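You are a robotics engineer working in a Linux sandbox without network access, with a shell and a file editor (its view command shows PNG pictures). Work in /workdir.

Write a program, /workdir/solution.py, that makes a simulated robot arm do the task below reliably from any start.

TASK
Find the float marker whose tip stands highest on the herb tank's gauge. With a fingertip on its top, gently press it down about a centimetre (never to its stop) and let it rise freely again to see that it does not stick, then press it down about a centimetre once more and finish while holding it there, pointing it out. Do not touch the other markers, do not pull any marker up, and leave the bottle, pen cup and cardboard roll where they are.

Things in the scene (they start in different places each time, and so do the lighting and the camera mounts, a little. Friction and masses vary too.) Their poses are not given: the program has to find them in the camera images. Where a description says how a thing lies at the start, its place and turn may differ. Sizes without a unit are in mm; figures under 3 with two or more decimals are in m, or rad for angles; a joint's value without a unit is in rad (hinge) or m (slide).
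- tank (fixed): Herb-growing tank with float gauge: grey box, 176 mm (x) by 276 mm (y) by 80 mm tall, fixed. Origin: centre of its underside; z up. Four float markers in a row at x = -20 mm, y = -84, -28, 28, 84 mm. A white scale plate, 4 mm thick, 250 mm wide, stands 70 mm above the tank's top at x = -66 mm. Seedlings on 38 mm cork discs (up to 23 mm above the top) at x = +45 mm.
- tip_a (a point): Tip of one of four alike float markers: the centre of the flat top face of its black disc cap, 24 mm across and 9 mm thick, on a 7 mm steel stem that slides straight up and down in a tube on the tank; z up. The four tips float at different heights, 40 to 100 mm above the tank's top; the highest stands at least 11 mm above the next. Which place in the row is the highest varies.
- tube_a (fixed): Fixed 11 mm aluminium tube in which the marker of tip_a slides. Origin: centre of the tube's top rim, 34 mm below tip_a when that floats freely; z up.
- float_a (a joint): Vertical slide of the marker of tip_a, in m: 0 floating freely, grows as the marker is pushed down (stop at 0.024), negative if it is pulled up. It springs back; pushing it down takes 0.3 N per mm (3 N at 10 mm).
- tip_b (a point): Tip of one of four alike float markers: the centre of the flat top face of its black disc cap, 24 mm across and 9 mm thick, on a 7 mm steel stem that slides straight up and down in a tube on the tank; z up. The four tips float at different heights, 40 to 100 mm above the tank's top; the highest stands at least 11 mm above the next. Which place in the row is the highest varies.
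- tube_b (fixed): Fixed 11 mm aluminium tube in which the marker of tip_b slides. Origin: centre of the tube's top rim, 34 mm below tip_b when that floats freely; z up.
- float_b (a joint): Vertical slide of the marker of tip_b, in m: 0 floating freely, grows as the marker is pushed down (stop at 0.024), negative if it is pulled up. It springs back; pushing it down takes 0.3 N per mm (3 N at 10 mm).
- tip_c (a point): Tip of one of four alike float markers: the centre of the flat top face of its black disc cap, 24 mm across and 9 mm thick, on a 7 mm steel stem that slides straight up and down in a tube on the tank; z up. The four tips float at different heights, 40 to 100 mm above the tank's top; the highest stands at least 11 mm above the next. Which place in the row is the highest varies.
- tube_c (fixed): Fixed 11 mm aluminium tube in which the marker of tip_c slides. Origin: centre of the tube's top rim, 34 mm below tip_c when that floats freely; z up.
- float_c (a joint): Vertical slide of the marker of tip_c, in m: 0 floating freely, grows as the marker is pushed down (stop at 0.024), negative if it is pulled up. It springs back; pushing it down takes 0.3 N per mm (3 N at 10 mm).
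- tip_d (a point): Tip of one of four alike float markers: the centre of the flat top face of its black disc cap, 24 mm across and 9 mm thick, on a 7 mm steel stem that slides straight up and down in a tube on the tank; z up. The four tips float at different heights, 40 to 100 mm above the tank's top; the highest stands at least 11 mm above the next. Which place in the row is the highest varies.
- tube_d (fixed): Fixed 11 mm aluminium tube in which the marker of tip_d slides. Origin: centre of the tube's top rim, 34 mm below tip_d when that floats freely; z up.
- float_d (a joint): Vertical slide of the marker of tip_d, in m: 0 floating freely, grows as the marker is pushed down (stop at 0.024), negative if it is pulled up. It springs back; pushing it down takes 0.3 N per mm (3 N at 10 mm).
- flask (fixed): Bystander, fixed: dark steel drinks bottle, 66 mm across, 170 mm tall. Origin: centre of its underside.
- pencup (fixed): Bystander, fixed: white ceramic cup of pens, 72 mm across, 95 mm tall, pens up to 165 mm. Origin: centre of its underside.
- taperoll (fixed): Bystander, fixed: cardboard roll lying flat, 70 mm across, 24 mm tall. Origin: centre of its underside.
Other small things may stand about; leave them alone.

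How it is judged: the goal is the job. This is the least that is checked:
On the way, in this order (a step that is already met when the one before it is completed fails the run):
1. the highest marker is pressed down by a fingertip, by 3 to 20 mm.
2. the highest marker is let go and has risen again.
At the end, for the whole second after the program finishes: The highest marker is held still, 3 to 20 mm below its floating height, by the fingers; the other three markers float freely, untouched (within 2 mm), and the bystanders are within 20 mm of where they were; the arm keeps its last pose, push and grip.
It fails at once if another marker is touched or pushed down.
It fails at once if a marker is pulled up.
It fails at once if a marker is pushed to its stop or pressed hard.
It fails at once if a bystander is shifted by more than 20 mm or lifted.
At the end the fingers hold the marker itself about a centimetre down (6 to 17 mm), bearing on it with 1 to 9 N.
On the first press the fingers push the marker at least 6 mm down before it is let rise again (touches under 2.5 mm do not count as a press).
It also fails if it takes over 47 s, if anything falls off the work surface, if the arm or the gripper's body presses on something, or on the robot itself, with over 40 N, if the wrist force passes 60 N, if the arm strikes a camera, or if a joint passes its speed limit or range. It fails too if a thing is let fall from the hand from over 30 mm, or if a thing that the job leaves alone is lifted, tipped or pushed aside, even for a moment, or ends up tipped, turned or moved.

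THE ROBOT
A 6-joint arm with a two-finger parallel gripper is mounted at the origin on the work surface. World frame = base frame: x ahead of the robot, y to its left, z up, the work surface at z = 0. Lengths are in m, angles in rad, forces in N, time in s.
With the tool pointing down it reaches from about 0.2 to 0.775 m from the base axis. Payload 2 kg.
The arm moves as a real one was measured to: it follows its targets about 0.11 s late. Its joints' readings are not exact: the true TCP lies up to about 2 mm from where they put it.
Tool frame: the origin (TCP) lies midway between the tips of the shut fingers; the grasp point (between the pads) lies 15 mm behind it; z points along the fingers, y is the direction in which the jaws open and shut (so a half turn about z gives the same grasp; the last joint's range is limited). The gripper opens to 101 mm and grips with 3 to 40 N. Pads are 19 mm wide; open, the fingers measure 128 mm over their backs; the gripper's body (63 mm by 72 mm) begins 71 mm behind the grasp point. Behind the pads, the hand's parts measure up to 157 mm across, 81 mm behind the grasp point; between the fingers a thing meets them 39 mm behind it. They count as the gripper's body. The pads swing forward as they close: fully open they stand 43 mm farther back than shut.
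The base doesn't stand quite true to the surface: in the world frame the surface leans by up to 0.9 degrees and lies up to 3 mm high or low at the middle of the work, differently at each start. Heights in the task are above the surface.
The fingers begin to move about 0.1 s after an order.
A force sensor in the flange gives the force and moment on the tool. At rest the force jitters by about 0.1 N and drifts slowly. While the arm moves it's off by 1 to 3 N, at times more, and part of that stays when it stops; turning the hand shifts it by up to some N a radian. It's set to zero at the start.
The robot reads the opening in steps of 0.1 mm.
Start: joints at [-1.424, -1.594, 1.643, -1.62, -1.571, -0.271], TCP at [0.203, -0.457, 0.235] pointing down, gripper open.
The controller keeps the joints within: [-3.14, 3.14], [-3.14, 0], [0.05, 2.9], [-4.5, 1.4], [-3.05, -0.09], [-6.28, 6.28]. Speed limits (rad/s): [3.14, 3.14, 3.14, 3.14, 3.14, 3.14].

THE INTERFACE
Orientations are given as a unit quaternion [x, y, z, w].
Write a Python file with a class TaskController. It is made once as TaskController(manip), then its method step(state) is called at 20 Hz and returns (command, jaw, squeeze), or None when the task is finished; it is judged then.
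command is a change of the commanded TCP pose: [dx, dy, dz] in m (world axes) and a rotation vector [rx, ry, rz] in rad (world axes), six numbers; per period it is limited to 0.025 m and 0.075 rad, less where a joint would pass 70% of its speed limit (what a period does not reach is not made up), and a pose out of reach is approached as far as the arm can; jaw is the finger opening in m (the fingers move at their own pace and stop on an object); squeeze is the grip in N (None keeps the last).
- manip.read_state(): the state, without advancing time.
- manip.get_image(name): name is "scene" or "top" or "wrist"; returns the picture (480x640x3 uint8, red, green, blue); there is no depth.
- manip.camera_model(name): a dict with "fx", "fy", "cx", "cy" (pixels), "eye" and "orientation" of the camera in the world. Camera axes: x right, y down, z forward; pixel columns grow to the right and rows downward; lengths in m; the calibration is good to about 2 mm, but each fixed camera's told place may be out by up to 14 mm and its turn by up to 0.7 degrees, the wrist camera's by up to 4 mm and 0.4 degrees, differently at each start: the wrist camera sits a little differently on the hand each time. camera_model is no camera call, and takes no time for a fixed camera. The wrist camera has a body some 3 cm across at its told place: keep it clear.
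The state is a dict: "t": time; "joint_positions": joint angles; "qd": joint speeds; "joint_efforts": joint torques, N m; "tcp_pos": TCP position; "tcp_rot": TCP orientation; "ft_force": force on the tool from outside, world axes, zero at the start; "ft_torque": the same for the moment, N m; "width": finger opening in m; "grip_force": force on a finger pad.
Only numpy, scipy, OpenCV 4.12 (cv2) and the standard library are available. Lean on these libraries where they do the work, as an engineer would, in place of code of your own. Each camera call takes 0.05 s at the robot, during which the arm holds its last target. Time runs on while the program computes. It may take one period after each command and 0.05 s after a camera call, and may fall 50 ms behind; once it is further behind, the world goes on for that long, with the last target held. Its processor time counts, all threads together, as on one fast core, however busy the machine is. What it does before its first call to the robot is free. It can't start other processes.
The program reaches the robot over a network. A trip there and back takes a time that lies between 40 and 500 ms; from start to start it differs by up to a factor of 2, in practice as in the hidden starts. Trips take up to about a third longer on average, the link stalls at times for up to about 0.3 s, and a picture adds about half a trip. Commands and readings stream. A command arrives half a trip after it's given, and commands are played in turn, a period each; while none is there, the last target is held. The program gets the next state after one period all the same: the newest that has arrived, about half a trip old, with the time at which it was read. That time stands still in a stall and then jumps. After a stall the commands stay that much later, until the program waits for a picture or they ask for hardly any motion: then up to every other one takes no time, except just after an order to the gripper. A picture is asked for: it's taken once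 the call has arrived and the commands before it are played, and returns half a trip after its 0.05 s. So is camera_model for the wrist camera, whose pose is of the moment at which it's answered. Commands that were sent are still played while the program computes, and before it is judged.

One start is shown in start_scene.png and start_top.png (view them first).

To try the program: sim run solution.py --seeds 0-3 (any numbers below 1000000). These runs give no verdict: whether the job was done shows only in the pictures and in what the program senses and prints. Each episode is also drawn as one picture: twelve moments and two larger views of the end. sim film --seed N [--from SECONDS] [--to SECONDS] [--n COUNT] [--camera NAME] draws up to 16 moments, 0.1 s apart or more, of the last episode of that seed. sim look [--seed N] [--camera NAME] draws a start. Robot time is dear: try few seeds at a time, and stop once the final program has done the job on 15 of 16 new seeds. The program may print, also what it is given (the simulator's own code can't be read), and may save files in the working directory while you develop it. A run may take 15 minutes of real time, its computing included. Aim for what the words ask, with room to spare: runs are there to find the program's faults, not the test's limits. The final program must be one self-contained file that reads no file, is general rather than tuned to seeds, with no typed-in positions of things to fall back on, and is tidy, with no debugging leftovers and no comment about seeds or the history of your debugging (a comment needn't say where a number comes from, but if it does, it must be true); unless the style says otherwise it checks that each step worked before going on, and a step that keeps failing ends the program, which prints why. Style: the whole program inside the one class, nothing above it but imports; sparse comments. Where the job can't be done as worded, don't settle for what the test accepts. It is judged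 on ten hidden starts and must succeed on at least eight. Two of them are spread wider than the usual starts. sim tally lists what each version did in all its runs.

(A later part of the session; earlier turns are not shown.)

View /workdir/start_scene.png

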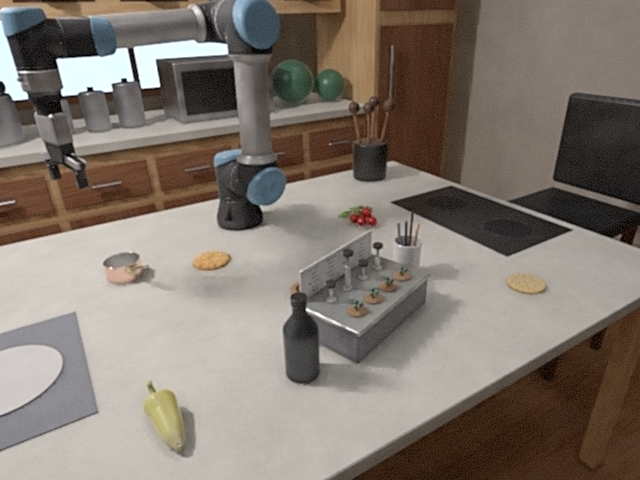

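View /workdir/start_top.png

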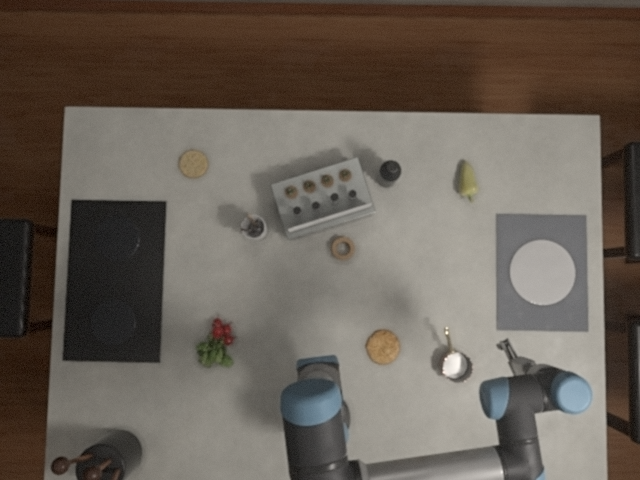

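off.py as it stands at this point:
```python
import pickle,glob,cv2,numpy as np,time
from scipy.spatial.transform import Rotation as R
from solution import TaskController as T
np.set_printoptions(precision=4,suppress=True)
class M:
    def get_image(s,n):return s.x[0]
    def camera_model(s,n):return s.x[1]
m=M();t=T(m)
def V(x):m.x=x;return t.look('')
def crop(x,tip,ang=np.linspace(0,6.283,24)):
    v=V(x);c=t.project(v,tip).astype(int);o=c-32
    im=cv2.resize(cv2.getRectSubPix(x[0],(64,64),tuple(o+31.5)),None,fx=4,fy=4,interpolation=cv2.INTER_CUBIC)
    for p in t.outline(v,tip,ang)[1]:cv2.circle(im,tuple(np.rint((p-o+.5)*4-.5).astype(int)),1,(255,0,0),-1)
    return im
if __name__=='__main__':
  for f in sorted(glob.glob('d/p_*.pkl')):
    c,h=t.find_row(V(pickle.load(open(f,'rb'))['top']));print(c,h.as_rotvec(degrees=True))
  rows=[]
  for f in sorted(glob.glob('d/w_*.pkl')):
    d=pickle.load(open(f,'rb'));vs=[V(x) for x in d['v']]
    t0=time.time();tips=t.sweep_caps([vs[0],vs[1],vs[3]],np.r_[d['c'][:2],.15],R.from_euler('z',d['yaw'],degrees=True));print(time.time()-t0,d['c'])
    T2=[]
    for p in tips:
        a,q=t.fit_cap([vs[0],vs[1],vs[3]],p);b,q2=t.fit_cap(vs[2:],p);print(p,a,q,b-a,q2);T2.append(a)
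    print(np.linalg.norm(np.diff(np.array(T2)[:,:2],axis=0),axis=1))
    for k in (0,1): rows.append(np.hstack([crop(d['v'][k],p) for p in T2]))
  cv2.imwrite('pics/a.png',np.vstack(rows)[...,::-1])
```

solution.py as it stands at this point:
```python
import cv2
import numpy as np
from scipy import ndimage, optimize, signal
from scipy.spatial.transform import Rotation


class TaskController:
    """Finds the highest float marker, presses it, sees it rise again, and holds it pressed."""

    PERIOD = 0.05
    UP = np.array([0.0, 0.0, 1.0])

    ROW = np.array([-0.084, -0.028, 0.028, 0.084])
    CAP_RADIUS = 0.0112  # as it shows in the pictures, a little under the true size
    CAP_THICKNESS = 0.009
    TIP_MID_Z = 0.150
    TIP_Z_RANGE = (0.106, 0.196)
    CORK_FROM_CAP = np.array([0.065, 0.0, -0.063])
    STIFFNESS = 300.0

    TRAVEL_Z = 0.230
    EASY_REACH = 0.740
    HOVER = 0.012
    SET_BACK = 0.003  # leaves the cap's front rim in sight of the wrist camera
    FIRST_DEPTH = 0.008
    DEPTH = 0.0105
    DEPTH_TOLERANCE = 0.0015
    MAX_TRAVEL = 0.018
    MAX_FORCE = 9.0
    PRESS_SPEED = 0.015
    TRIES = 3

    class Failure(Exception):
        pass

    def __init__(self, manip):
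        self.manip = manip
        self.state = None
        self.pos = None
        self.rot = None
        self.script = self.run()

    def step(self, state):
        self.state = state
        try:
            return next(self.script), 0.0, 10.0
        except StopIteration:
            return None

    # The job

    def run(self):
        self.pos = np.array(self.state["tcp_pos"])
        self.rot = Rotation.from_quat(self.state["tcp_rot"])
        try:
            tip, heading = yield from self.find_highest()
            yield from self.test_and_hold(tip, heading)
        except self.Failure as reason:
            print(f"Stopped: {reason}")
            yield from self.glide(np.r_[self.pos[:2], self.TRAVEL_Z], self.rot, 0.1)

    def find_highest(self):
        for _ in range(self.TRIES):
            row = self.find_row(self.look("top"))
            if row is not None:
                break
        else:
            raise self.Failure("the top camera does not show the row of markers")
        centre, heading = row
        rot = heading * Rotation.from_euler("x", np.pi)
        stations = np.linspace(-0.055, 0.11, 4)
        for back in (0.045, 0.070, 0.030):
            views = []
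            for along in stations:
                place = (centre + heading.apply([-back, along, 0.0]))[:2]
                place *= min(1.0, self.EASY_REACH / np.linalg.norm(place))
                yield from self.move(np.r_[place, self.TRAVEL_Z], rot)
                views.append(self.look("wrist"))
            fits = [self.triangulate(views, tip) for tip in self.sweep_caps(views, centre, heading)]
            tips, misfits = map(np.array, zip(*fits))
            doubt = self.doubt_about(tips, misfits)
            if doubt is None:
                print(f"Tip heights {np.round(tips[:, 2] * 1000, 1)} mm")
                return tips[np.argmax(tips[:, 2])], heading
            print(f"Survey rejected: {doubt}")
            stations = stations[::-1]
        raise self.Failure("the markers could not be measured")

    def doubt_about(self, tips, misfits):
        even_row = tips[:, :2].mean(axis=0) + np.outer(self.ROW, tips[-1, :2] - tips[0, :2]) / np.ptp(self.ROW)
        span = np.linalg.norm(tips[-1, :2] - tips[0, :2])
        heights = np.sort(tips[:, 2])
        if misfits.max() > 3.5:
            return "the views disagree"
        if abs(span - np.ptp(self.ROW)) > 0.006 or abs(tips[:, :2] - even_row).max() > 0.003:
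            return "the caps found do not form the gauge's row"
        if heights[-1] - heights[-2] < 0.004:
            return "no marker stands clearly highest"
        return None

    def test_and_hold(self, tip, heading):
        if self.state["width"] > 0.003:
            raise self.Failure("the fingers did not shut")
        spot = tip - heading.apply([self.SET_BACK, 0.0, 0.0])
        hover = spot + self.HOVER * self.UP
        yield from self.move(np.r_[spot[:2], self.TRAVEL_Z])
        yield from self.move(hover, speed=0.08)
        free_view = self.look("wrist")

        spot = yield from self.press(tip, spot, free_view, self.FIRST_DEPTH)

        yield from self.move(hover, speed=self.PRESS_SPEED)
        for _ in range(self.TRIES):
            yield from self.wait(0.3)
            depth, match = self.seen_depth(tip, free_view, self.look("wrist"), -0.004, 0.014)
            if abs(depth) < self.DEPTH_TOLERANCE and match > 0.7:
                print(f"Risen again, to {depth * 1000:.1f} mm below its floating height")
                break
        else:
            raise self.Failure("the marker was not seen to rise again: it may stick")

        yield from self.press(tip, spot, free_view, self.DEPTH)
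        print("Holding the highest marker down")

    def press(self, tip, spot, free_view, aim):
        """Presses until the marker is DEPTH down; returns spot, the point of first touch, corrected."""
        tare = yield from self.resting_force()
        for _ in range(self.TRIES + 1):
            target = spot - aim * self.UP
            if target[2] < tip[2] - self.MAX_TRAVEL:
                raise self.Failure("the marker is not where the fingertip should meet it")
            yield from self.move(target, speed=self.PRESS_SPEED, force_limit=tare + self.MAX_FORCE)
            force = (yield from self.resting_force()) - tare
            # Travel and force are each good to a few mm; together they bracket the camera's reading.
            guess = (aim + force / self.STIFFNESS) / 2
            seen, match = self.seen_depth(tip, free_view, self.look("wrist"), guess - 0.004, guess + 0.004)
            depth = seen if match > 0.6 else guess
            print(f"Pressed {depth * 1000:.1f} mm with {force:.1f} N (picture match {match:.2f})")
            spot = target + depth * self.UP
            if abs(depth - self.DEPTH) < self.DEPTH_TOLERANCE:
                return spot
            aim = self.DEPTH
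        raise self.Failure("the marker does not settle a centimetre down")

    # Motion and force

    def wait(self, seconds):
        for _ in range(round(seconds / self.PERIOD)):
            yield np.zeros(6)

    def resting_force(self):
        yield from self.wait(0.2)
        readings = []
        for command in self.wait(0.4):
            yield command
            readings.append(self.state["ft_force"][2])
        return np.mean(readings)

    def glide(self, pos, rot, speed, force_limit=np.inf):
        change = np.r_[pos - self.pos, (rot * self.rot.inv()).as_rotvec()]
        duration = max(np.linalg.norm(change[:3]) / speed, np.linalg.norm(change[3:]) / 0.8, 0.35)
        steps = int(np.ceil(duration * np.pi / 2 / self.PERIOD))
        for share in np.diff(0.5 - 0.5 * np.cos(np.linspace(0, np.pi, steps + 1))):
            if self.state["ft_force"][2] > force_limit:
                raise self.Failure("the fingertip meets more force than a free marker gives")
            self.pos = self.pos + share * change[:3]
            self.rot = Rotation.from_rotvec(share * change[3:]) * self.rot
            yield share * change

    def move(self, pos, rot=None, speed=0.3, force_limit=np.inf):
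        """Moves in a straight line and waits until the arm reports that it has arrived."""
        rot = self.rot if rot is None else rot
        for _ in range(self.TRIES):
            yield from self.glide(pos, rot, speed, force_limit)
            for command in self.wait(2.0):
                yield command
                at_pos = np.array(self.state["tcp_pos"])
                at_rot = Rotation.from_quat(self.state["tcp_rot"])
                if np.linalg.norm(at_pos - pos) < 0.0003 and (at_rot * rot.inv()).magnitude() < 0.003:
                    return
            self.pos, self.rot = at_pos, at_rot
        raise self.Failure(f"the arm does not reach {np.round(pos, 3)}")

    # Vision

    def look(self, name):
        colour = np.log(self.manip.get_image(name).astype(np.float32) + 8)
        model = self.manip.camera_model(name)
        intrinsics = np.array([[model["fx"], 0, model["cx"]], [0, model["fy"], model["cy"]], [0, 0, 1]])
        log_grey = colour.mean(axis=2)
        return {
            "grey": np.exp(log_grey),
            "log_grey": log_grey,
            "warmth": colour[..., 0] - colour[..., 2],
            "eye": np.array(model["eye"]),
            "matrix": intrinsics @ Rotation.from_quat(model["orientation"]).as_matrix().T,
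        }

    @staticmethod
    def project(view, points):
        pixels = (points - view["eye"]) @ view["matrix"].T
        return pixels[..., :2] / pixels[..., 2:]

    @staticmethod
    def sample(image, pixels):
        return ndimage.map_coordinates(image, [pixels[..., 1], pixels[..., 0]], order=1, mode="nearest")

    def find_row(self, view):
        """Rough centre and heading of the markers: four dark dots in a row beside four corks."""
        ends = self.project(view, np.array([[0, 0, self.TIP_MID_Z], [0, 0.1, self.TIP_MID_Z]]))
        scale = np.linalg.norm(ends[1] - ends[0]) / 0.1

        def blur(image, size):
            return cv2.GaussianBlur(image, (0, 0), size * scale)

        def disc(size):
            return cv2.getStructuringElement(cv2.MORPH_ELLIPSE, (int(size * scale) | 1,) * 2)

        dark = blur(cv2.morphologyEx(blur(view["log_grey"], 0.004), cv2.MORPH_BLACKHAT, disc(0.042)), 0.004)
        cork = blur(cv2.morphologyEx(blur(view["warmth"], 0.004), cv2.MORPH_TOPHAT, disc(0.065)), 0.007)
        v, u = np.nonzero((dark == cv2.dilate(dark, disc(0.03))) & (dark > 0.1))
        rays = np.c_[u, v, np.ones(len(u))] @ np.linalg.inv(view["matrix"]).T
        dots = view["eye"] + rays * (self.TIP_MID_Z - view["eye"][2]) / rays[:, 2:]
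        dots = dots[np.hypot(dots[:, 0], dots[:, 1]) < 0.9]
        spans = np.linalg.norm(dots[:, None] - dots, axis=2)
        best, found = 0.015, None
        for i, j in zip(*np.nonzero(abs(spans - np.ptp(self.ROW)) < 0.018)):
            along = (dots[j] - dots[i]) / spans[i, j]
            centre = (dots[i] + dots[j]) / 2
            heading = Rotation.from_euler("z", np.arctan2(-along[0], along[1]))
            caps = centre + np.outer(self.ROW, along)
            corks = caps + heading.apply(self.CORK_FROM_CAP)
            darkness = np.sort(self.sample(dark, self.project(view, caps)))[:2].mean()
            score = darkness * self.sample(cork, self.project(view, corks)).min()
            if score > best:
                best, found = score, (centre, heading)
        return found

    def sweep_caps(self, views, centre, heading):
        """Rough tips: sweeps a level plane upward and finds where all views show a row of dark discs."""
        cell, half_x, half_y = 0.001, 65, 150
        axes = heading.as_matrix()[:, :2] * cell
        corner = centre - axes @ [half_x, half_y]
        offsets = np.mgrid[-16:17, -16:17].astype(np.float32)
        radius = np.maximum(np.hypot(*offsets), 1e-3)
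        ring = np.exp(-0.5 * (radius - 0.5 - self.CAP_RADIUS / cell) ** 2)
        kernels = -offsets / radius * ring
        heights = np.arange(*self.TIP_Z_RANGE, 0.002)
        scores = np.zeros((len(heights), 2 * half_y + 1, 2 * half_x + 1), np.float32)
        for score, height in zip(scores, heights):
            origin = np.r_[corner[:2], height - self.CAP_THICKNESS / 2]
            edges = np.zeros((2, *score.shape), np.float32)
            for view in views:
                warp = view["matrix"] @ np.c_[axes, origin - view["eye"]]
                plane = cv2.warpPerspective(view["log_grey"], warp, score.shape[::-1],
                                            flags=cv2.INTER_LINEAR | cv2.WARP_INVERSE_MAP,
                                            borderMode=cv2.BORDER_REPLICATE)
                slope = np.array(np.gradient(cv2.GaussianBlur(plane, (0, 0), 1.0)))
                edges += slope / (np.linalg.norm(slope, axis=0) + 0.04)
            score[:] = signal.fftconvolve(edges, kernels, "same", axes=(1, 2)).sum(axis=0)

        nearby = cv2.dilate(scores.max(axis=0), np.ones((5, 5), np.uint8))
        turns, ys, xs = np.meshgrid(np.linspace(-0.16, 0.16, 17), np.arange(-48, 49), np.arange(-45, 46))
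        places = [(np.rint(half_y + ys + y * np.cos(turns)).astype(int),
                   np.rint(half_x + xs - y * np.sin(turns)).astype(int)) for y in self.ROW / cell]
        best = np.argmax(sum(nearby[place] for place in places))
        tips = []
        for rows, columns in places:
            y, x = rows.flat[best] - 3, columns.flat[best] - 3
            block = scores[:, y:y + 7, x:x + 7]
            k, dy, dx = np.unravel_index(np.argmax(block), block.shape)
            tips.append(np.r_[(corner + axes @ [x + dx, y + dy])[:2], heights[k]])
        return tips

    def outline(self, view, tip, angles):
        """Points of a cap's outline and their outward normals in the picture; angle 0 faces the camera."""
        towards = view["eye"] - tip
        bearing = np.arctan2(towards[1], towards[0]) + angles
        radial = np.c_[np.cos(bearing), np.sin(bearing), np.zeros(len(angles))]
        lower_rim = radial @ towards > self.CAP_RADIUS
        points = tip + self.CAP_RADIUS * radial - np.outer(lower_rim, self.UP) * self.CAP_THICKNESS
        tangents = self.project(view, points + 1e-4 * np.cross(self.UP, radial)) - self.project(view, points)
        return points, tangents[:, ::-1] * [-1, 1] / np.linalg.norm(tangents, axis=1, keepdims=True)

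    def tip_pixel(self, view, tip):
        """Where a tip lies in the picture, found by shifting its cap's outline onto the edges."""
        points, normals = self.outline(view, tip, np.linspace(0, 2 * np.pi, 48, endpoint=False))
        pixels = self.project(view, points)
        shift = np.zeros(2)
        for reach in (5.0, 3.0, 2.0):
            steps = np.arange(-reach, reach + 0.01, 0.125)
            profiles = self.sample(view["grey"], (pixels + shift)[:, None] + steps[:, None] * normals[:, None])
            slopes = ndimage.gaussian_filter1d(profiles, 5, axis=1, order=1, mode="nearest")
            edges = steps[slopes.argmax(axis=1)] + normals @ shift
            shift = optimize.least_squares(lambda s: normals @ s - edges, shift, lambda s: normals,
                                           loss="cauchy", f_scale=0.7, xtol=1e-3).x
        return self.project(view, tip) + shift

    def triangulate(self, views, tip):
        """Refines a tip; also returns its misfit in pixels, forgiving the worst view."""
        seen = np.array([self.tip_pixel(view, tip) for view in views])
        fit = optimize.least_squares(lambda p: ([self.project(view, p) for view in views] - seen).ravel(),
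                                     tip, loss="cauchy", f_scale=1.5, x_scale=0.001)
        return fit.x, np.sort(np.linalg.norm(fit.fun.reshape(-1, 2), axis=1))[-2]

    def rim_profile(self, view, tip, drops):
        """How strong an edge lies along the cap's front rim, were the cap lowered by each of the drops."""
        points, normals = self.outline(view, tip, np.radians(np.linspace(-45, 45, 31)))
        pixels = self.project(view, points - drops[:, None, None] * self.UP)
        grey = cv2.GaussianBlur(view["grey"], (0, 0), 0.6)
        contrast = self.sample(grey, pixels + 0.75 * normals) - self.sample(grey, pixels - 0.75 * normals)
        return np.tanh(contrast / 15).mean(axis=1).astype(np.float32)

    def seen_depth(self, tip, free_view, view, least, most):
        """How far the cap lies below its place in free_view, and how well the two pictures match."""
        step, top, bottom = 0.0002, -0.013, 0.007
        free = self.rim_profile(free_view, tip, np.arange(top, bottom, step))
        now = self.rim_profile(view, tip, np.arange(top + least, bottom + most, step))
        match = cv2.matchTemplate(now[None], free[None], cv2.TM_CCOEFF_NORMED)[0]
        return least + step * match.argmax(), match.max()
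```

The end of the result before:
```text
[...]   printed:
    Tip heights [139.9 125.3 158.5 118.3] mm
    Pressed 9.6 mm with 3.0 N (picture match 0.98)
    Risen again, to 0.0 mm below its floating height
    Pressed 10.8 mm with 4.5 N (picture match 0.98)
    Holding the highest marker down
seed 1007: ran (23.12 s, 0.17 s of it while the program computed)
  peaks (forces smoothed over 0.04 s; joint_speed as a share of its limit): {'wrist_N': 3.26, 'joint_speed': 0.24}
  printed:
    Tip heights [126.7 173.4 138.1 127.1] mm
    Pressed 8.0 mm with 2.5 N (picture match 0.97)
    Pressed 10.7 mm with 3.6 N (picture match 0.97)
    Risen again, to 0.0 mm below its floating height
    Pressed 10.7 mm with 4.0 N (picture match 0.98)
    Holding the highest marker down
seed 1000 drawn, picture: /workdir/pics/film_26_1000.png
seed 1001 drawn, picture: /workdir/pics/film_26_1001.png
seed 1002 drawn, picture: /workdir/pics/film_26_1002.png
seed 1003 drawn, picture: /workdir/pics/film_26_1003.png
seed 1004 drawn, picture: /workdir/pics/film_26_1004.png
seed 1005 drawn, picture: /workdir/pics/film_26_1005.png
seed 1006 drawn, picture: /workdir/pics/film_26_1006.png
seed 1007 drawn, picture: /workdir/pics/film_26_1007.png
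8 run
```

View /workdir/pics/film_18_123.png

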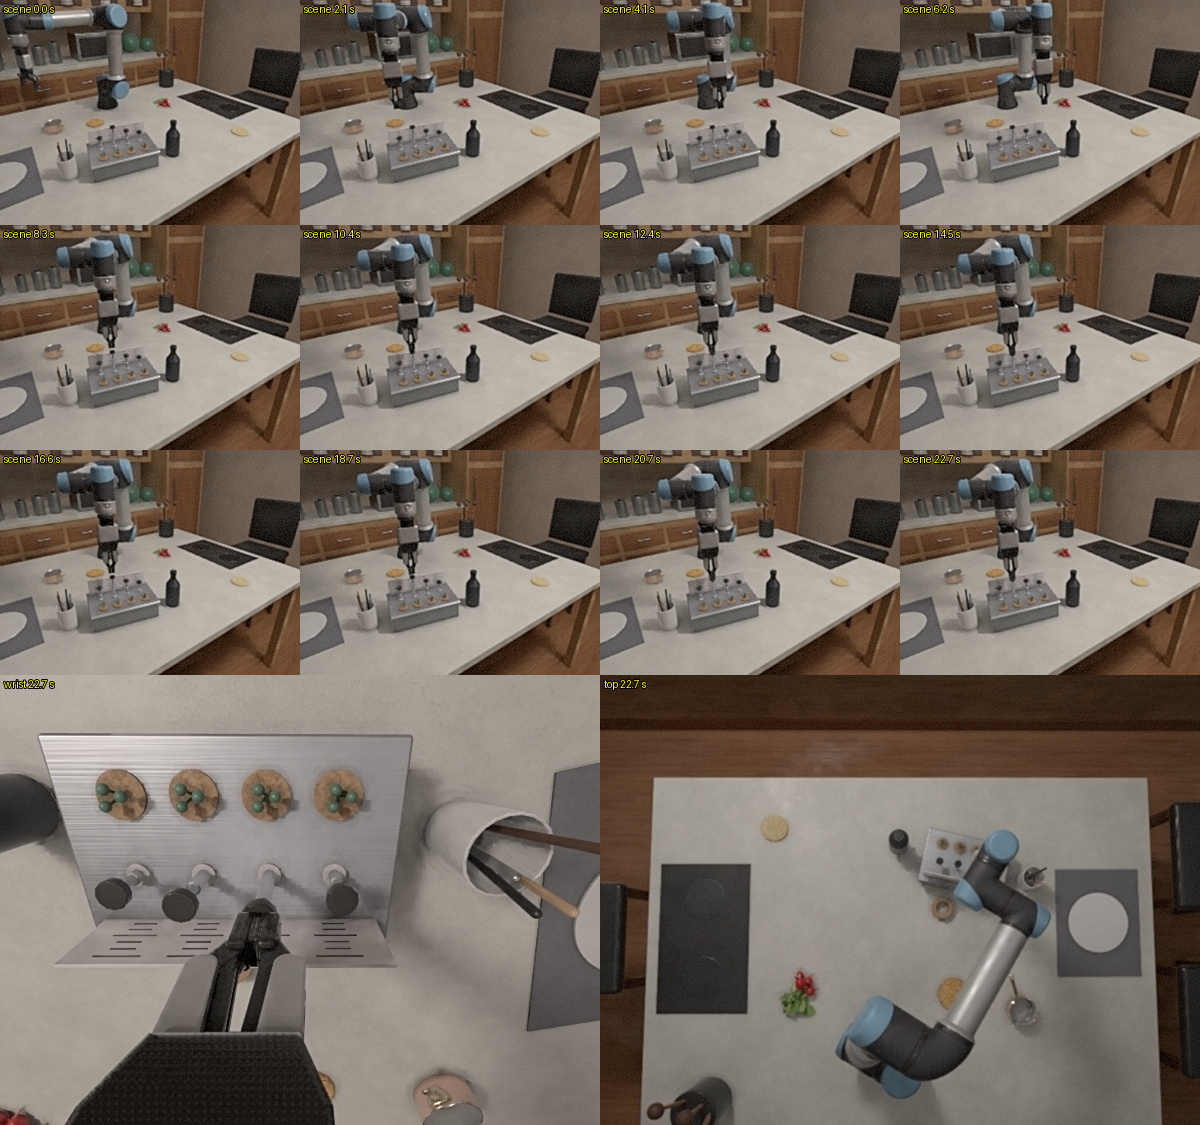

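```bash
cd /workdir; sim run solution.py --seeds 1008-1015 | grep -v drawn; sim tally; python3 - <<'E'
import cv2,glob,numpy as np
ims=[cv2.resize(cv2.imread(sorted(glob.glob('pics/film_*_%d.png'%s))[-1])[760:1010,0:560],None,fx=.75,fy=.75,interpolation=cv2.INTER_AREA) for s in range(1000,1016)]
cv2.imwrite('pics/a.png',np.vstack([np.hstack(ims[i:i+4]) for i in range(0,16,4)]))
E
```

View /workdir/pics/a.png

```text
seed 1008: ran (26.47 s, 0.18 s of it while the program computed)
  peaks (forces smoothed over 0.04 s; joint_speed as a share of its limit): {'wrist_N': 3.08, 'joint_speed': 0.21}
  printed:
    Tip heights [173.2 134.1 136.9 149.8] mm
    Pressed 6.5 mm with 0.3 N (picture match 0.88)
    Pressed 9.7 mm with 2.3 N (picture match 0.98)
    Risen again, to 0.0 mm below its floating height
    Pressed 10.7 mm with 2.9 N (picture match 0.99)
    Holding the highest marker down
seed 1009: ran (21.82 s, 0.17 s of it while the program computed)
  peaks (forces smoothed over 0.04 s; joint_speed as a share of its limit): {'wrist_N': 3.43, 'joint_speed': 0.22}
  printed:
    Tip heights [125.1 129.5 140.6 174.2] mm
    Pressed 7.7 mm with 1.5 N (picture match 0.97)
    Pressed 10.8 mm with 3.0 N (picture match 0.98)
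    Risen again, to 0.0 mm below its floating height
    Pressed 10.4 mm with 3.1 N (picture match 0.98)
    Holding the highest marker down
seed 1010: ran (20.27 s, 0.17 s of it while the program computed)
  peaks (forces smoothed over 0.04 s; joint_speed as a share of its limit): {'wrist_N': 3.1, 'joint_speed': 0.16}
  printed:
    Tip heights [126.8 129.4 144.2 158.7] mm
    Pressed 10.4 mm with 3.4 N (picture match 0.98)
    Risen again, to 0.0 mm below its floating height
    Pressed 10.4 mm with 3.2 N (picture match 0.98)
    Holding the highest marker down
seed 1011: ran (23.71 s, 0.3 s of it while the program computed)
  peaks (forces smoothed over 0.04 s; joint_speed as a share of its limit): {'wrist_N': 3.4, 'joint_speed': 0.25}
  printed:
    Tip heights [170.3 129.8 144.8 130.7] mm
    Pressed 7.0 mm with 2.3 N (picture match 0.92)
    Pressed 10.3 mm with 2.9 N (picture match 0.96)
    Risen again, to 0.0 mm below its floating height
    Pressed 10.4 mm with 3.5 N (picture match 0.97)
    Holding the highest marker down
seed 1012: ran (24.27 s, 0.47 s of it while the program computed)
  peaks (forces smoothed over 0.04 s; joint_speed as a share of its limit): {'wrist_N': 3.48, 'joint_speed': 0.24}
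  printed:
    Tip heights [168.5 147.7 132.7 126.9] mm
    Pressed 6.0 mm with 1.8 N (picture match 0.94)
    Pressed 10.5 mm with 2.8 N (picture match 0.94)
    Risen again, to 0.2 mm below its floating height
    Pressed 10.6 mm with 3.1 N (picture match 0.93)
    Holding the highest marker down
seed 1013: ran (23.5 s, 0.58 s of it while the program computed)
  peaks (forces smoothed over 0.04 s; joint_speed as a share of its limit): {'wrist_N': 3.86, 'joint_speed': 0.15}
  printed:
    Tip heights [175.6 141.  127.1 127. ] mm
    Pressed 6.0 mm with 2.6 N (picture match 0.92)
    Pressed 9.9 mm with 3.9 N (picture match 0.88)
    Risen again, to 0.0 mm below its floating height
    Pressed 10.4 mm with 3.8 N (picture match 0.87)
    Holding the highest marker down
seed 1014: ran (22.62 s, 0.47 s of it while the program computed)
  peaks (forces smoothed over 0.04 s; joint_speed as a share of its limit): {'wrist_N': 2.17, 'joint_speed': 0.25}
  printed:
    Tip heights [164.1 134.3 121.2 143. ] mm
    Pressed 11.1 mm with 2.3 N (picture match 0.83)
    Risen again, to -0.4 mm below its floating height
    Pressed 11.0 mm with 2.0 N (picture match 0.85)
    Holding the highest marker down
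seed 1015: ran (23.71 s, 0.47 s of it while the program computed)
  peaks (forces smoothed over 0.04 s; joint_speed as a share of its limit): {'wrist_N': 3.09, 'joint_speed': 0.27}
  printed:
    Tip heights [142.9 180.2 130.9 130.1] mm
    Pressed 7.1 mm with 2.4 N (picture match 0.74)
    Pressed 10.8 mm with 3.4 N (picture match 0.96)
    Risen again, to -0.2 mm below its floating height
    Pressed 10.6 mm with 3.3 N (picture match 0.96)
    Holding the highest marker down
8 run
version 1, probe.py: 6 runs, on seeds 0-5; peak wrist force 0 N, highest fall 0 mm, largest shift of a thing to be left alone 0 mm
version 2, probe.py: 3 runs, on seeds 0-2; peak wrist force 1 N, highest fall 0 mm, largest shift of a thing to be left alone 0 mm
version 3, dbg.py: 3 runs, on seeds 3-5; peak wrist force 4 N, highest fall 0 mm, largest shift of a thing to be left alone 0 mm
version 4, solution.py: 6 runs, on seeds 121-126; peak wrist force 4 N, highest fall 0 mm, largest shift of a thing to be left alone 0 mm
version 5, solution.py as it stands: 16 runs, on seeds 1000-1015; peak wrist force 4 N, highest fall 0 mm, largest shift of a thing to be left alone 0 mm
```

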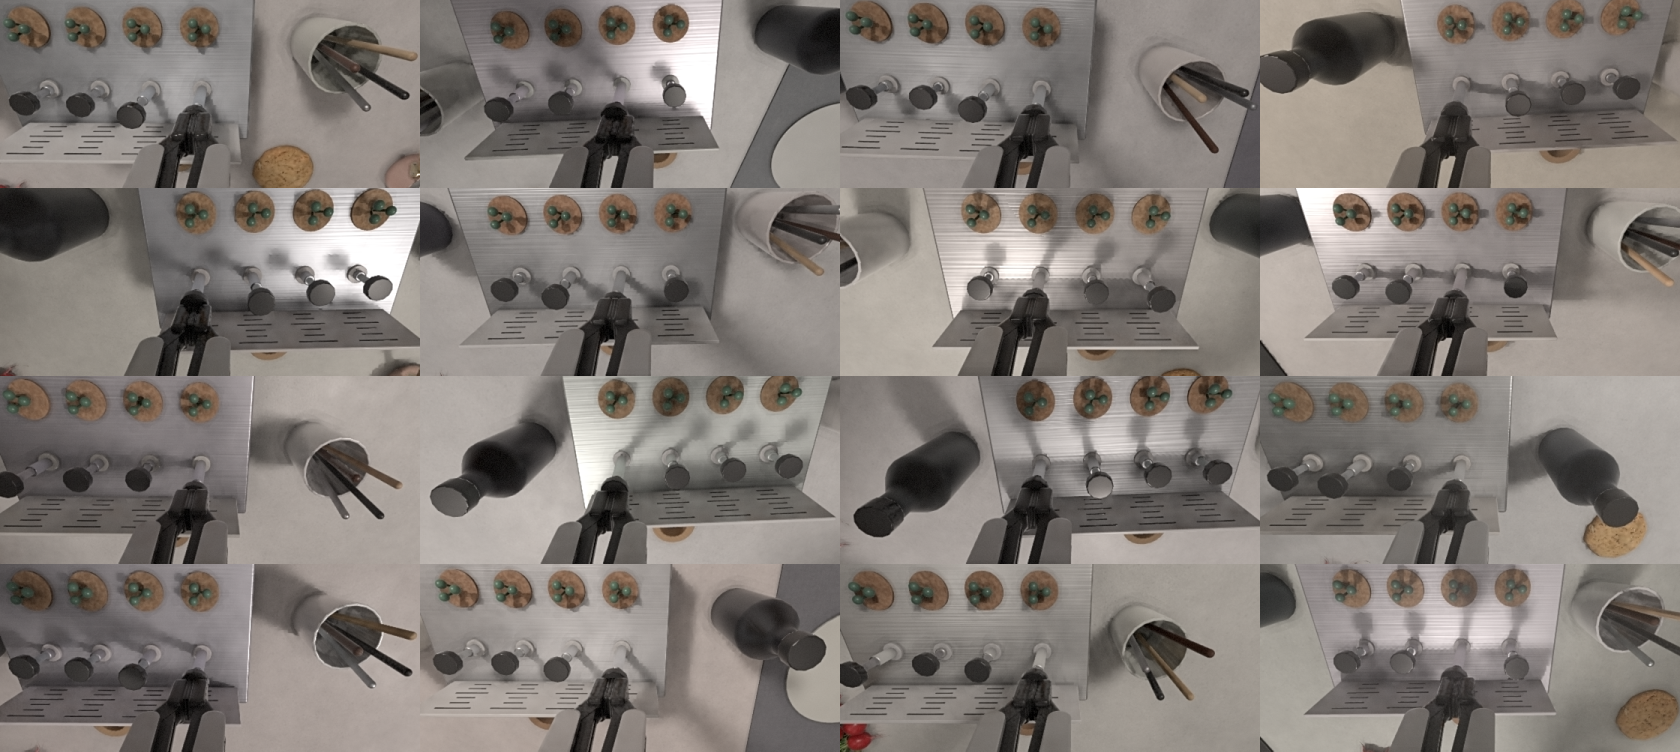

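```bash
cd /workdir; cat solution.py dbg_tail.py > dbg.py; sim run dbg.py --seeds 1014; cat > o5.py <<'E'
from off import *
import os
np.set_printoptions(precision=2,linewidth=220)
f=max(glob.glob('d/r_*.pkl'),key=os.path.getmtime);print(f)
d=pickle.load(open(f,'rb'));vs=[V(x) for x in d['v']]
c,h=t.find_row(vs[0]);fits=[t.triangulate(vs[1:5],p) for p in t.sweep_caps(vs[1:5],c,h)]
tips,mis=map(np.array,zip(*fits));tip=tips[tips[:,2].argmax()];print(mis)
for v in vs[5:]:print(t.rim_profile(v,tip,np.arange(-.013,.022,.001)))
free=t.rim_profile(vs[5],tip,np.arange(-.013,.007,.0002));now=t.rim_profile(vs[6],tip,np.arange(-.013,.027,.0002))
print(cv2.matchTemplate(now[None],free[None],cv2.TM_CCOEFF_NORMED)[0][::5])
cv2.imwrite('pics/a.png',np.hstack([cv2.resize(x[0][205:285,230:315],None,fx=7,fy=7,interpolation=cv2.INTER_CUBIC) for x in d['v'][5:7]])[...,::-1])
E
python3 o5.py
```

View /workdir/pics/a.png

```text
seed 1014: ran (22.43 s, 0.28 s of it while the program computed)
  peaks (forces smoothed over 0.04 s; joint_speed as a share of its limit): {'wrist_N': 2.17, 'joint_speed': 0.25}
  printed:
    Tip heights [164.1 134.3 121.2 143.1] mm
    Pressed 11.0 mm with 2.3 N (picture match 0.85)
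    Risen again, to 0.0 mm below its floating height
    Pressed 11.0 mm with 2.3 N (picture match 0.85)
    Holding the highest marker down
seed 1014 drawn, picture: /workdir/pics/film_35_1014.png
1 run
d/r_404222.pkl
[1.41 1.14 0.92 1.05]
[ 0.6   0.7   0.72  0.69  0.62  0.55  0.49  0.5   0.56  0.6   0.59  0.52  0.37  0.22  0.16  0.19  0.31  0.42  0.45  0.43  0.41  0.28 -0.02 -0.23 -0.29 -0.26 -0.21 -0.17 -0.16 -0.15 -0.16 -0.17 -0.17 -0.16 -0.17]
[ 0.06  0.09  0.16  0.18  0.19  0.27  0.39  0.54  0.65  0.66  0.61  0.55  0.51  0.47  0.48  0.54  0.62  0.63  0.59  0.58  0.57  0.51  0.37  0.02 -0.27 -0.31 -0.22 -0.13 -0.1  -0.1  -0.12 -0.15 -0.16 -0.16 -0.15]
[ 0.61  0.68  0.71  0.71  0.66  0.55  0.45  0.44  0.55  0.62  0.6   0.5   0.34  0.19  0.12  0.16  0.31  0.44  0.49  0.46  0.41  0.28 -0.04 -0.23 -0.26 -0.2  -0.17 -0.17 -0.18 -0.18 -0.19 -0.2  -0.21 -0.2  -0.19]
[ 0.09  0.09  0.07  0.15  0.28  0.37  0.48  0.6   0.66  0.64  0.57  0.5   0.45  0.45  0.52  0.6   0.63  0.62  0.54  0.56  0.56  0.47  0.34  0.03 -0.25 -0.3  -0.23 -0.14 -0.08 -0.08 -0.13 -0.17 -0.2  -0.2  -0.19]
[-0.52 -0.59 -0.65 -0.55 -0.21  0.04  0.2   0.34  0.5   0.67  0.8   0.85  0.81  0.72  0.63  0.59  0.59  0.63  0.65  0.61  0.49]
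```

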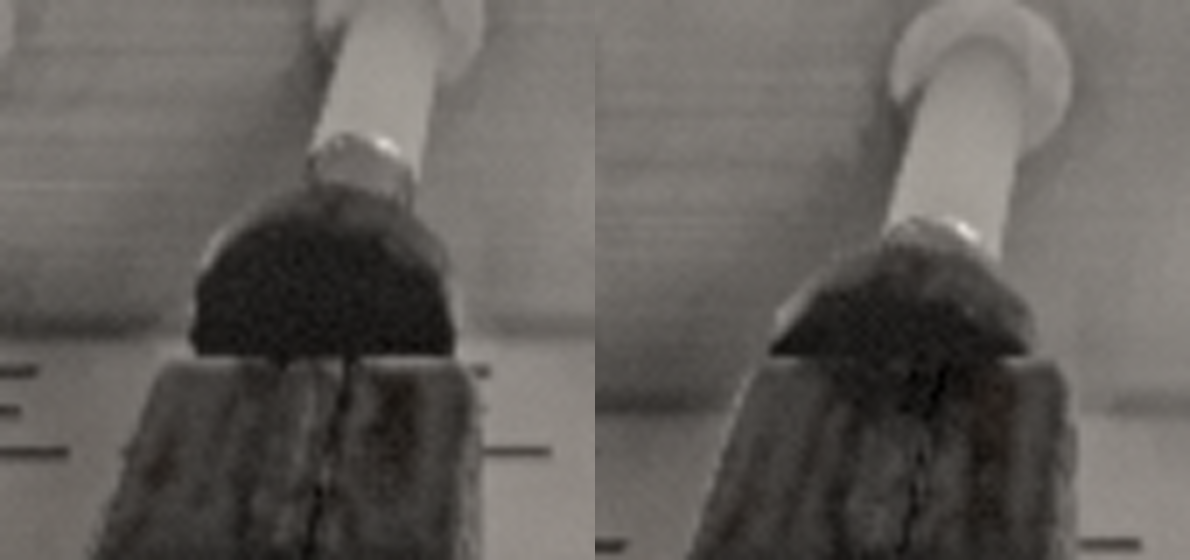

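```bash
cd /workdir; cat > o6.py <<'E'
from off import *
import os
np.set_printoptions(precision=2,linewidth=220)
def strip(view,tip,drops,ang):
    points, normals = t.outline(view, tip, np.radians(np.linspace(-ang, ang, 31)))
    pixels = t.project(view, points - drops[:, None, None] * t.UP)
    g = cv2.GaussianBlur(view["log_grey"], (0, 0), 0.7)
    c=t.sample(g, pixels + 0.75 * normals) - t.sample(g, pixels - 0.75 * normals)
    return np.tanh(c/.25).astype(np.float32)
ims=[]
for f in sorted(glob.glob('d/r_*.pkl'),key=os.path.getmtime):
    d=pickle.load(open(f,'rb'));vs=[V(x) for x in d['v']];n=4 if len(vs)==9 and f[4:10] in('388415','398815','396500') else 5
    c,h=t.find_row(vs[0]);fits=[t.triangulate(vs[1:n],p) for p in t.sweep_caps(vs[1:n],c,h)]
    tips,mis=map(np.array,zip(*fits));tip=tips[tips[:,2].argmax()];print(f)
    for ang,top,bot in((45,-.013,.007),(45,-.013,.004),(35,-.013,.004)):
      o=[]
      for v in vs[n+1:]:
        mm=cv2.matchTemplate(strip(v,tip,np.arange(top-.002,bot+.018,.0002),ang),strip(vs[n],tip,np.arange(top,bot,.0002),ang),cv2.TM_CCOEFF_NORMED)[:,0]
        k=mm.argmax();far=abs(np.arange(len(mm))-k)>14
        o.append('%.1f (%.2f/%.2f)'%(k*.2-2,mm[k],mm[far].max()))
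      print('  ',ang,top,bot,*o)
    ims.append(np.hstack([cv2.resize((strip(v,tip,np.arange(-.016,.024,.0002),50)*127+128).astype(np.uint8),(110,200)) for v in vs[n:n+3]]))
while len(ims)%4:ims.append(ims[0]*0)
cv2.imwrite('pics/a.png',np.vstack([np.hstack(ims[i:i+4]) for i in range(0,len(ims),4)]))
E
sim run dbg.py --seeds 1001 | grep -E "peaks|Pressed"; sim run dbg.py --seeds 123 | grep -E "peaks|Pressed";  sim run dbg.py --seeds 1004 | grep -E "peaks|Pressed"; python3 o6.py
```

View /workdir/pics/a.png

```text
  peaks (forces smoothed over 0.04 s; joint_speed as a share of its limit): {'wrist_N': 3.47, 'joint_speed': 0.2}
    Pressed 8.0 mm with 2.7 N (picture match 0.75)
    Pressed 10.2 mm with 3.6 N (picture match 0.93)
    Pressed 10.4 mm with 3.5 N (picture match 0.94)
  peaks (forces smoothed over 0.04 s; joint_speed as a share of its limit): {'wrist_N': 3.76, 'joint_speed': 0.19}
    Pressed 5.3 mm with 1.1 N (picture match 0.76)
    Pressed 10.3 mm with 2.6 N (picture match 0.81)
    Pressed 10.4 mm with 4.3 N (picture match 0.82)
  peaks (forces smoothed over 0.04 s; joint_speed as a share of its limit): {'wrist_N': 3.59, 'joint_speed': 0.15}
    Pressed 3.7 mm with 2.2 N (picture match 0.89)
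    Pressed 11.0 mm with 3.3 N (picture match 0.86)
    Pressed 10.5 mm with 3.6 N (picture match 0.86)
d/r_388415.pkl
   45 -0.013 0.007 2.6 (0.90/0.29) 7.2 (0.84/0.23) 0.0 (0.99/0.39) 7.2 (0.83/0.22)
   45 -0.013 0.004 2.6 (0.90/0.32) 7.4 (0.88/0.26) 0.0 (0.99/0.42) 7.4 (0.87/0.25)
   35 -0.013 0.004 2.4 (0.91/0.34) 7.4 (0.89/0.31) 0.0 (0.98/0.40) 7.4 (0.89/0.30)
d/r_398815.pkl
   45 -0.013 0.007 7.0 (0.62/0.33) 12.0 (0.81/0.33) 0.0 (0.94/0.11) 11.8 (0.79/0.30)
   45 -0.013 0.004 7.0 (0.74/0.35) 11.8 (0.81/0.36) 0.2 (0.93/-0.02) 11.8 (0.80/0.36)
   35 -0.013 0.004 7.0 (0.76/0.36) 11.8 (0.87/0.41) 0.0 (0.94/0.08) 11.8 (0.86/0.38)
d/r_396500.pkl
   45 -0.013 0.007 6.6 (0.48/0.40) 11.8 (0.62/0.39) 0.2 (0.90/0.24) 11.8 (0.60/0.38)
   45 -0.013 0.004 6.4 (0.52/0.36) 11.8 (0.59/0.34) 0.2 (0.87/0.19) 11.8 (0.57/0.33)
   35 -0.013 0.004 6.4 (0.52/0.35) 11.8 (0.62/0.35) 0.2 (0.85/0.21) 11.8 (0.59/0.34)
d/r_404222.pkl
   45 -0.013 0.007 7.6 (0.58/0.44) 0.0 (0.99/0.40) 6.4 (0.56/0.44)
   45 -0.013 0.004 7.2 (0.67/0.48) 0.0 (0.99/0.40) 6.4 (0.66/0.46)
   35 -0.013 0.004 7.2 (0.54/0.41) 0.0 (0.98/0.47) 6.4 (0.53/0.39)
d/r_418162.pkl
   45 -0.013 0.007 7.6 (0.54/0.27) 10.0 (0.69/0.30) 0.0 (0.93/0.33) 10.2 (0.72/0.31)
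   45 -0.013 0.004 7.2 (0.58/0.16) 10.0 (0.65/0.22) 0.0 (0.91/0.18) 10.2 (0.71/0.24)
   35 -0.013 0.004 7.0 (0.53/0.21) 10.0 (0.63/0.17) 0.0 (0.90/0.09) 10.2 (0.70/0.20)
d/r_414123.pkl
   45 -0.013 0.007 5.4 (0.76/0.16) 10.4 (0.77/0.20) 0.0 (0.99/0.25) 10.6 (0.77/0.23)
   45 -0.013 0.004 5.4 (0.82/0.11) 10.4 (0.81/0.25) 0.0 (0.99/0.20) 10.6 (0.81/0.28)
   35 -0.013 0.004 5.2 (0.85/0.10) 10.2 (0.84/0.31) 0.0 (0.99/0.19) 10.4 (0.85/0.33)
d/r_390278.pkl
   45 -0.013 0.007 4.0 (0.52/0.12) 11.0 (0.44/0.18) 0.0 (0.92/0.26) 10.6 (0.39/0.28)
   45 -0.013 0.004 4.2 (0.42/0.11) 10.8 (0.44/0.22) 0.0 (0.91/0.21) 10.4 (0.39/0.30)
   35 -0.013 0.004 4.2 (0.32/0.08) 10.8 (0.35/0.28) 0.0 (0.91/0.19) 10.2 (0.30/0.30)
```

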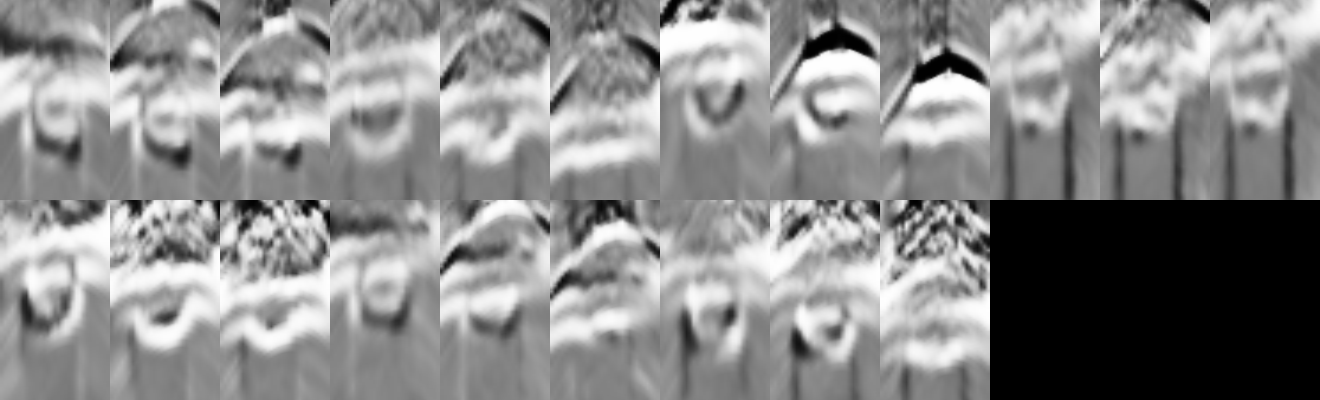

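```bash
cd /workdir; python3 - <<'E'
s=open('solution.py').read()
a=s.index('    def rim_profile(')
s=s[:a]+'''    def rim_strip(self, view, tip, drops):
        """Edge contrast along the cap's front rim, one row for each distance the cap might have dropped."""
        points, normals = self.outline(view, tip, np.radians(np.linspace(-45, 45, 31)))
        pixels = self.project(view, points - drops[:, None, None] * self.UP)
        image = cv2.GaussianBlur(view["log_grey"], (0, 0), 0.7)
        contrast = self.sample(image, pixels + 0.75 * normals) - self.sample(image, pixels - 0.75 * normals)
        return np.tanh(contrast / 0.25).astype(np.float32)

    def seen_depth(self, tip, free_view, view, least, most):
        """How far the cap lies below its place in free_view, and how well the two pictures match."""
        step, top, bottom = 0.0002, -0.013, 0.005
        free = self.rim_strip(free_view, tip, np.arange(top, bottom, step))
        now = self.rim_strip(view, tip, np.arange(top + least, bottom + most, step))
        match = cv2.matchTemplate(now, free, cv2.TM_CCOEFF_NORMED)[:, 0]
        return least + step * match.argmax(), match.max()
'''
s=s.replace("depth = seen if match > 0.6 else guess","depth = (2 * seen + guess) / 3 if match > 0.3 else guess")
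s=s.replace('''print(f"Pressed {depth * 1000:.1f} mm with {force:.1f} N (picture match {match:.2f})")''','''print(f"Pressed {depth * 1000:.1f} mm with {force:.1f} N (camera: {seen * 1000:.1f} mm, match {match:.2f})")''')
s=s.replace("and match > 0.7:","and match > 0.5:").replace("DEPTH = 0.0105","DEPTH = 0.0108").replace("DEPTH_TOLERANCE = 0.0015","DEPTH_TOLERANCE = 0.0012").replace("MAX_TRAVEL = 0.018","MAX_TRAVEL = 0.019")
open('solution.py','w').write(s)
E
sim run solution.py --seeds 1014 | grep -v drawn; sim run solution.py --seeds 2000-2007 | grep -v drawn
```

```text
seed 1014: ran (25.01 s, 0.28 s of it while the program computed)
  peaks (forces smoothed over 0.04 s; joint_speed as a share of its limit): {'wrist_N': 3.31, 'joint_speed': 0.25}
  printed:
    Tip heights [164.1 134.3 121.2 143.1] mm
    Pressed 7.4 mm with 2.3 N (camera: 7.2 mm, match 0.63)
    Pressed 10.5 mm with 2.9 N (camera: 10.6 mm, match 0.75)
    Risen again, to 0.0 mm below its floating height
    Pressed 11.1 mm with 3.6 N (camera: 10.9 mm, match 0.76)
    Holding the highest marker down
1 run
seed 2000: ran (23.0 s, 0.21 s of it while the program computed)
  peaks (forces smoothed over 0.04 s; joint_speed as a share of its limit): {'wrist_N': 3.65, 'joint_speed': 0.22}
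  printed:
    Tip heights [146.1 142.1 167.8 127.1] mm
    Pressed 6.1 mm with 2.0 N (camera: 5.5 mm, match 0.62)
    Pressed 10.9 mm with 3.7 N (camera: 10.6 mm, match 0.73)
    Risen again, to 0.0 mm below its floating height
    Pressed 10.9 mm with 3.6 N (camera: 10.6 mm, match 0.73)
    Holding the highest marker down
seed 2001: ran (23.55 s, 0.22 s of it while the program computed)
  peaks (forces smoothed over 0.04 s; joint_speed as a share of its limit): {'wrist_N': 3.62, 'joint_speed': 0.19}
  printed:
    Tip heights [144.  159.9 136.4 120.5] mm
    Pressed 6.6 mm with 2.0 N (camera: 6.3 mm, match 0.93)
    Pressed 10.3 mm with 2.7 N (camera: 10.5 mm, match 0.93)
    Risen again, to 0.0 mm below its floating height
    Pressed 11.1 mm with 3.7 N (camera: 10.8 mm, match 0.93)
    Holding the highest marker down
seed 2002: ran (23.53 s, 0.24 s of it while the program computed)
  peaks (forces smoothed over 0.04 s; joint_speed as a share of its limit): {'wrist_N': 3.71, 'joint_speed': 0.25}
  printed:
    Tip heights [127.6 161.4 143.  121.4] mm
    Pressed 8.3 mm with 2.6 N (camera: 8.3 mm, match 0.86)
    Pressed 10.5 mm with 2.9 N (camera: 10.7 mm, match 0.89)
    Risen again, to 0.0 mm below its floating height
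    Pressed 11.3 mm with 4.0 N (camera: 10.9 mm, match 0.89)
    Holding the highest marker down
seed 2003: ran (23.33 s, 0.17 s of it while the program computed)
  peaks (forces smoothed over 0.04 s; joint_speed as a share of its limit): {'wrist_N': 3.6, 'joint_speed': 0.24}
  printed:
    Tip heights [139.5 160.5 119.  118.1] mm
    Pressed 9.0 mm with 2.3 N (camera: 9.6 mm, match 0.89)
    Pressed 11.3 mm with 3.4 N (camera: 11.4 mm, match 0.90)
    Risen again, to 0.0 mm below its floating height
    Pressed 10.9 mm with 3.5 N (camera: 10.8 mm, match 0.89)
    Holding the highest marker down
seed 2004: ran (20.53 s, 0.27 s of it while the program computed)
  peaks (forces smoothed over 0.04 s; joint_speed as a share of its limit): {'wrist_N': 3.58, 'joint_speed': 0.22}
  printed:
    Tip heights [127.7 165.7 130.8 143.5] mm
    Pressed 9.9 mm with 3.7 N (camera: 9.7 mm, match 0.78)
    Risen again, to 0.0 mm below its floating height
    Pressed 10.7 mm with 3.2 N (camera: 10.7 mm, match 0.79)
    Holding the highest marker down
seed 2005: ran (30.83 s, 0.23 s of it while the program computed)
  peaks (forces smoothed over 0.04 s; joint_speed as a share of its limit): {'wrist_N': 3.27, 'joint_speed': 0.22}
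  printed:
    Tip heights [171.6 143.1 130.3 128.5] mm
    Pressed 7.4 mm with 2.0 N (camera: 7.5 mm, match 0.70)
    Pressed 10.7 mm with 2.6 N (camera: 11.2 mm, match 0.73)
    Risen again, to 0.0 mm below its floating height
    Pressed 11.0 mm with 3.0 N (camera: 11.3 mm, match 0.73)
    Holding the highest marker down
seed 2006: ran (24.53 s, 0.23 s of it while the program computed)
  peaks (forces smoothed over 0.04 s; joint_speed as a share of its limit): {'wrist_N': 3.57, 'joint_speed': 0.24}
  printed:
    Tip heights [174.  121.3 118.6 145.3] mm
    Pressed 6.6 mm with 1.7 N (camera: 6.6 mm, match 0.85)
    Pressed 10.2 mm with 2.4 N (camera: 10.6 mm, match 0.87)
    Risen again, to 0.0 mm below its floating height
    Pressed 11.5 mm with 3.9 N (camera: 11.3 mm, match 0.87)
    Holding the highest marker down
seed 2007: ran (22.93 s, 0.14 s of it while the program computed)
  peaks (forces smoothed over 0.04 s; joint_speed as a share of its limit): {'wrist_N': 3.5, 'joint_speed': 0.23}
  printed:
    Tip heights [142.1 133.5 123.1 177.5] mm
    Pressed 8.7 mm with 3.1 N (camera: 8.4 mm, match 0.69)
    Pressed 10.9 mm with 3.5 N (camera: 10.8 mm, match 0.72)
    Risen again, to 0.0 mm below its floating height
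    Pressed 11.0 mm with 3.7 N (camera: 10.7 mm, match 0.72)
    Holding the highest marker down
8 run
```

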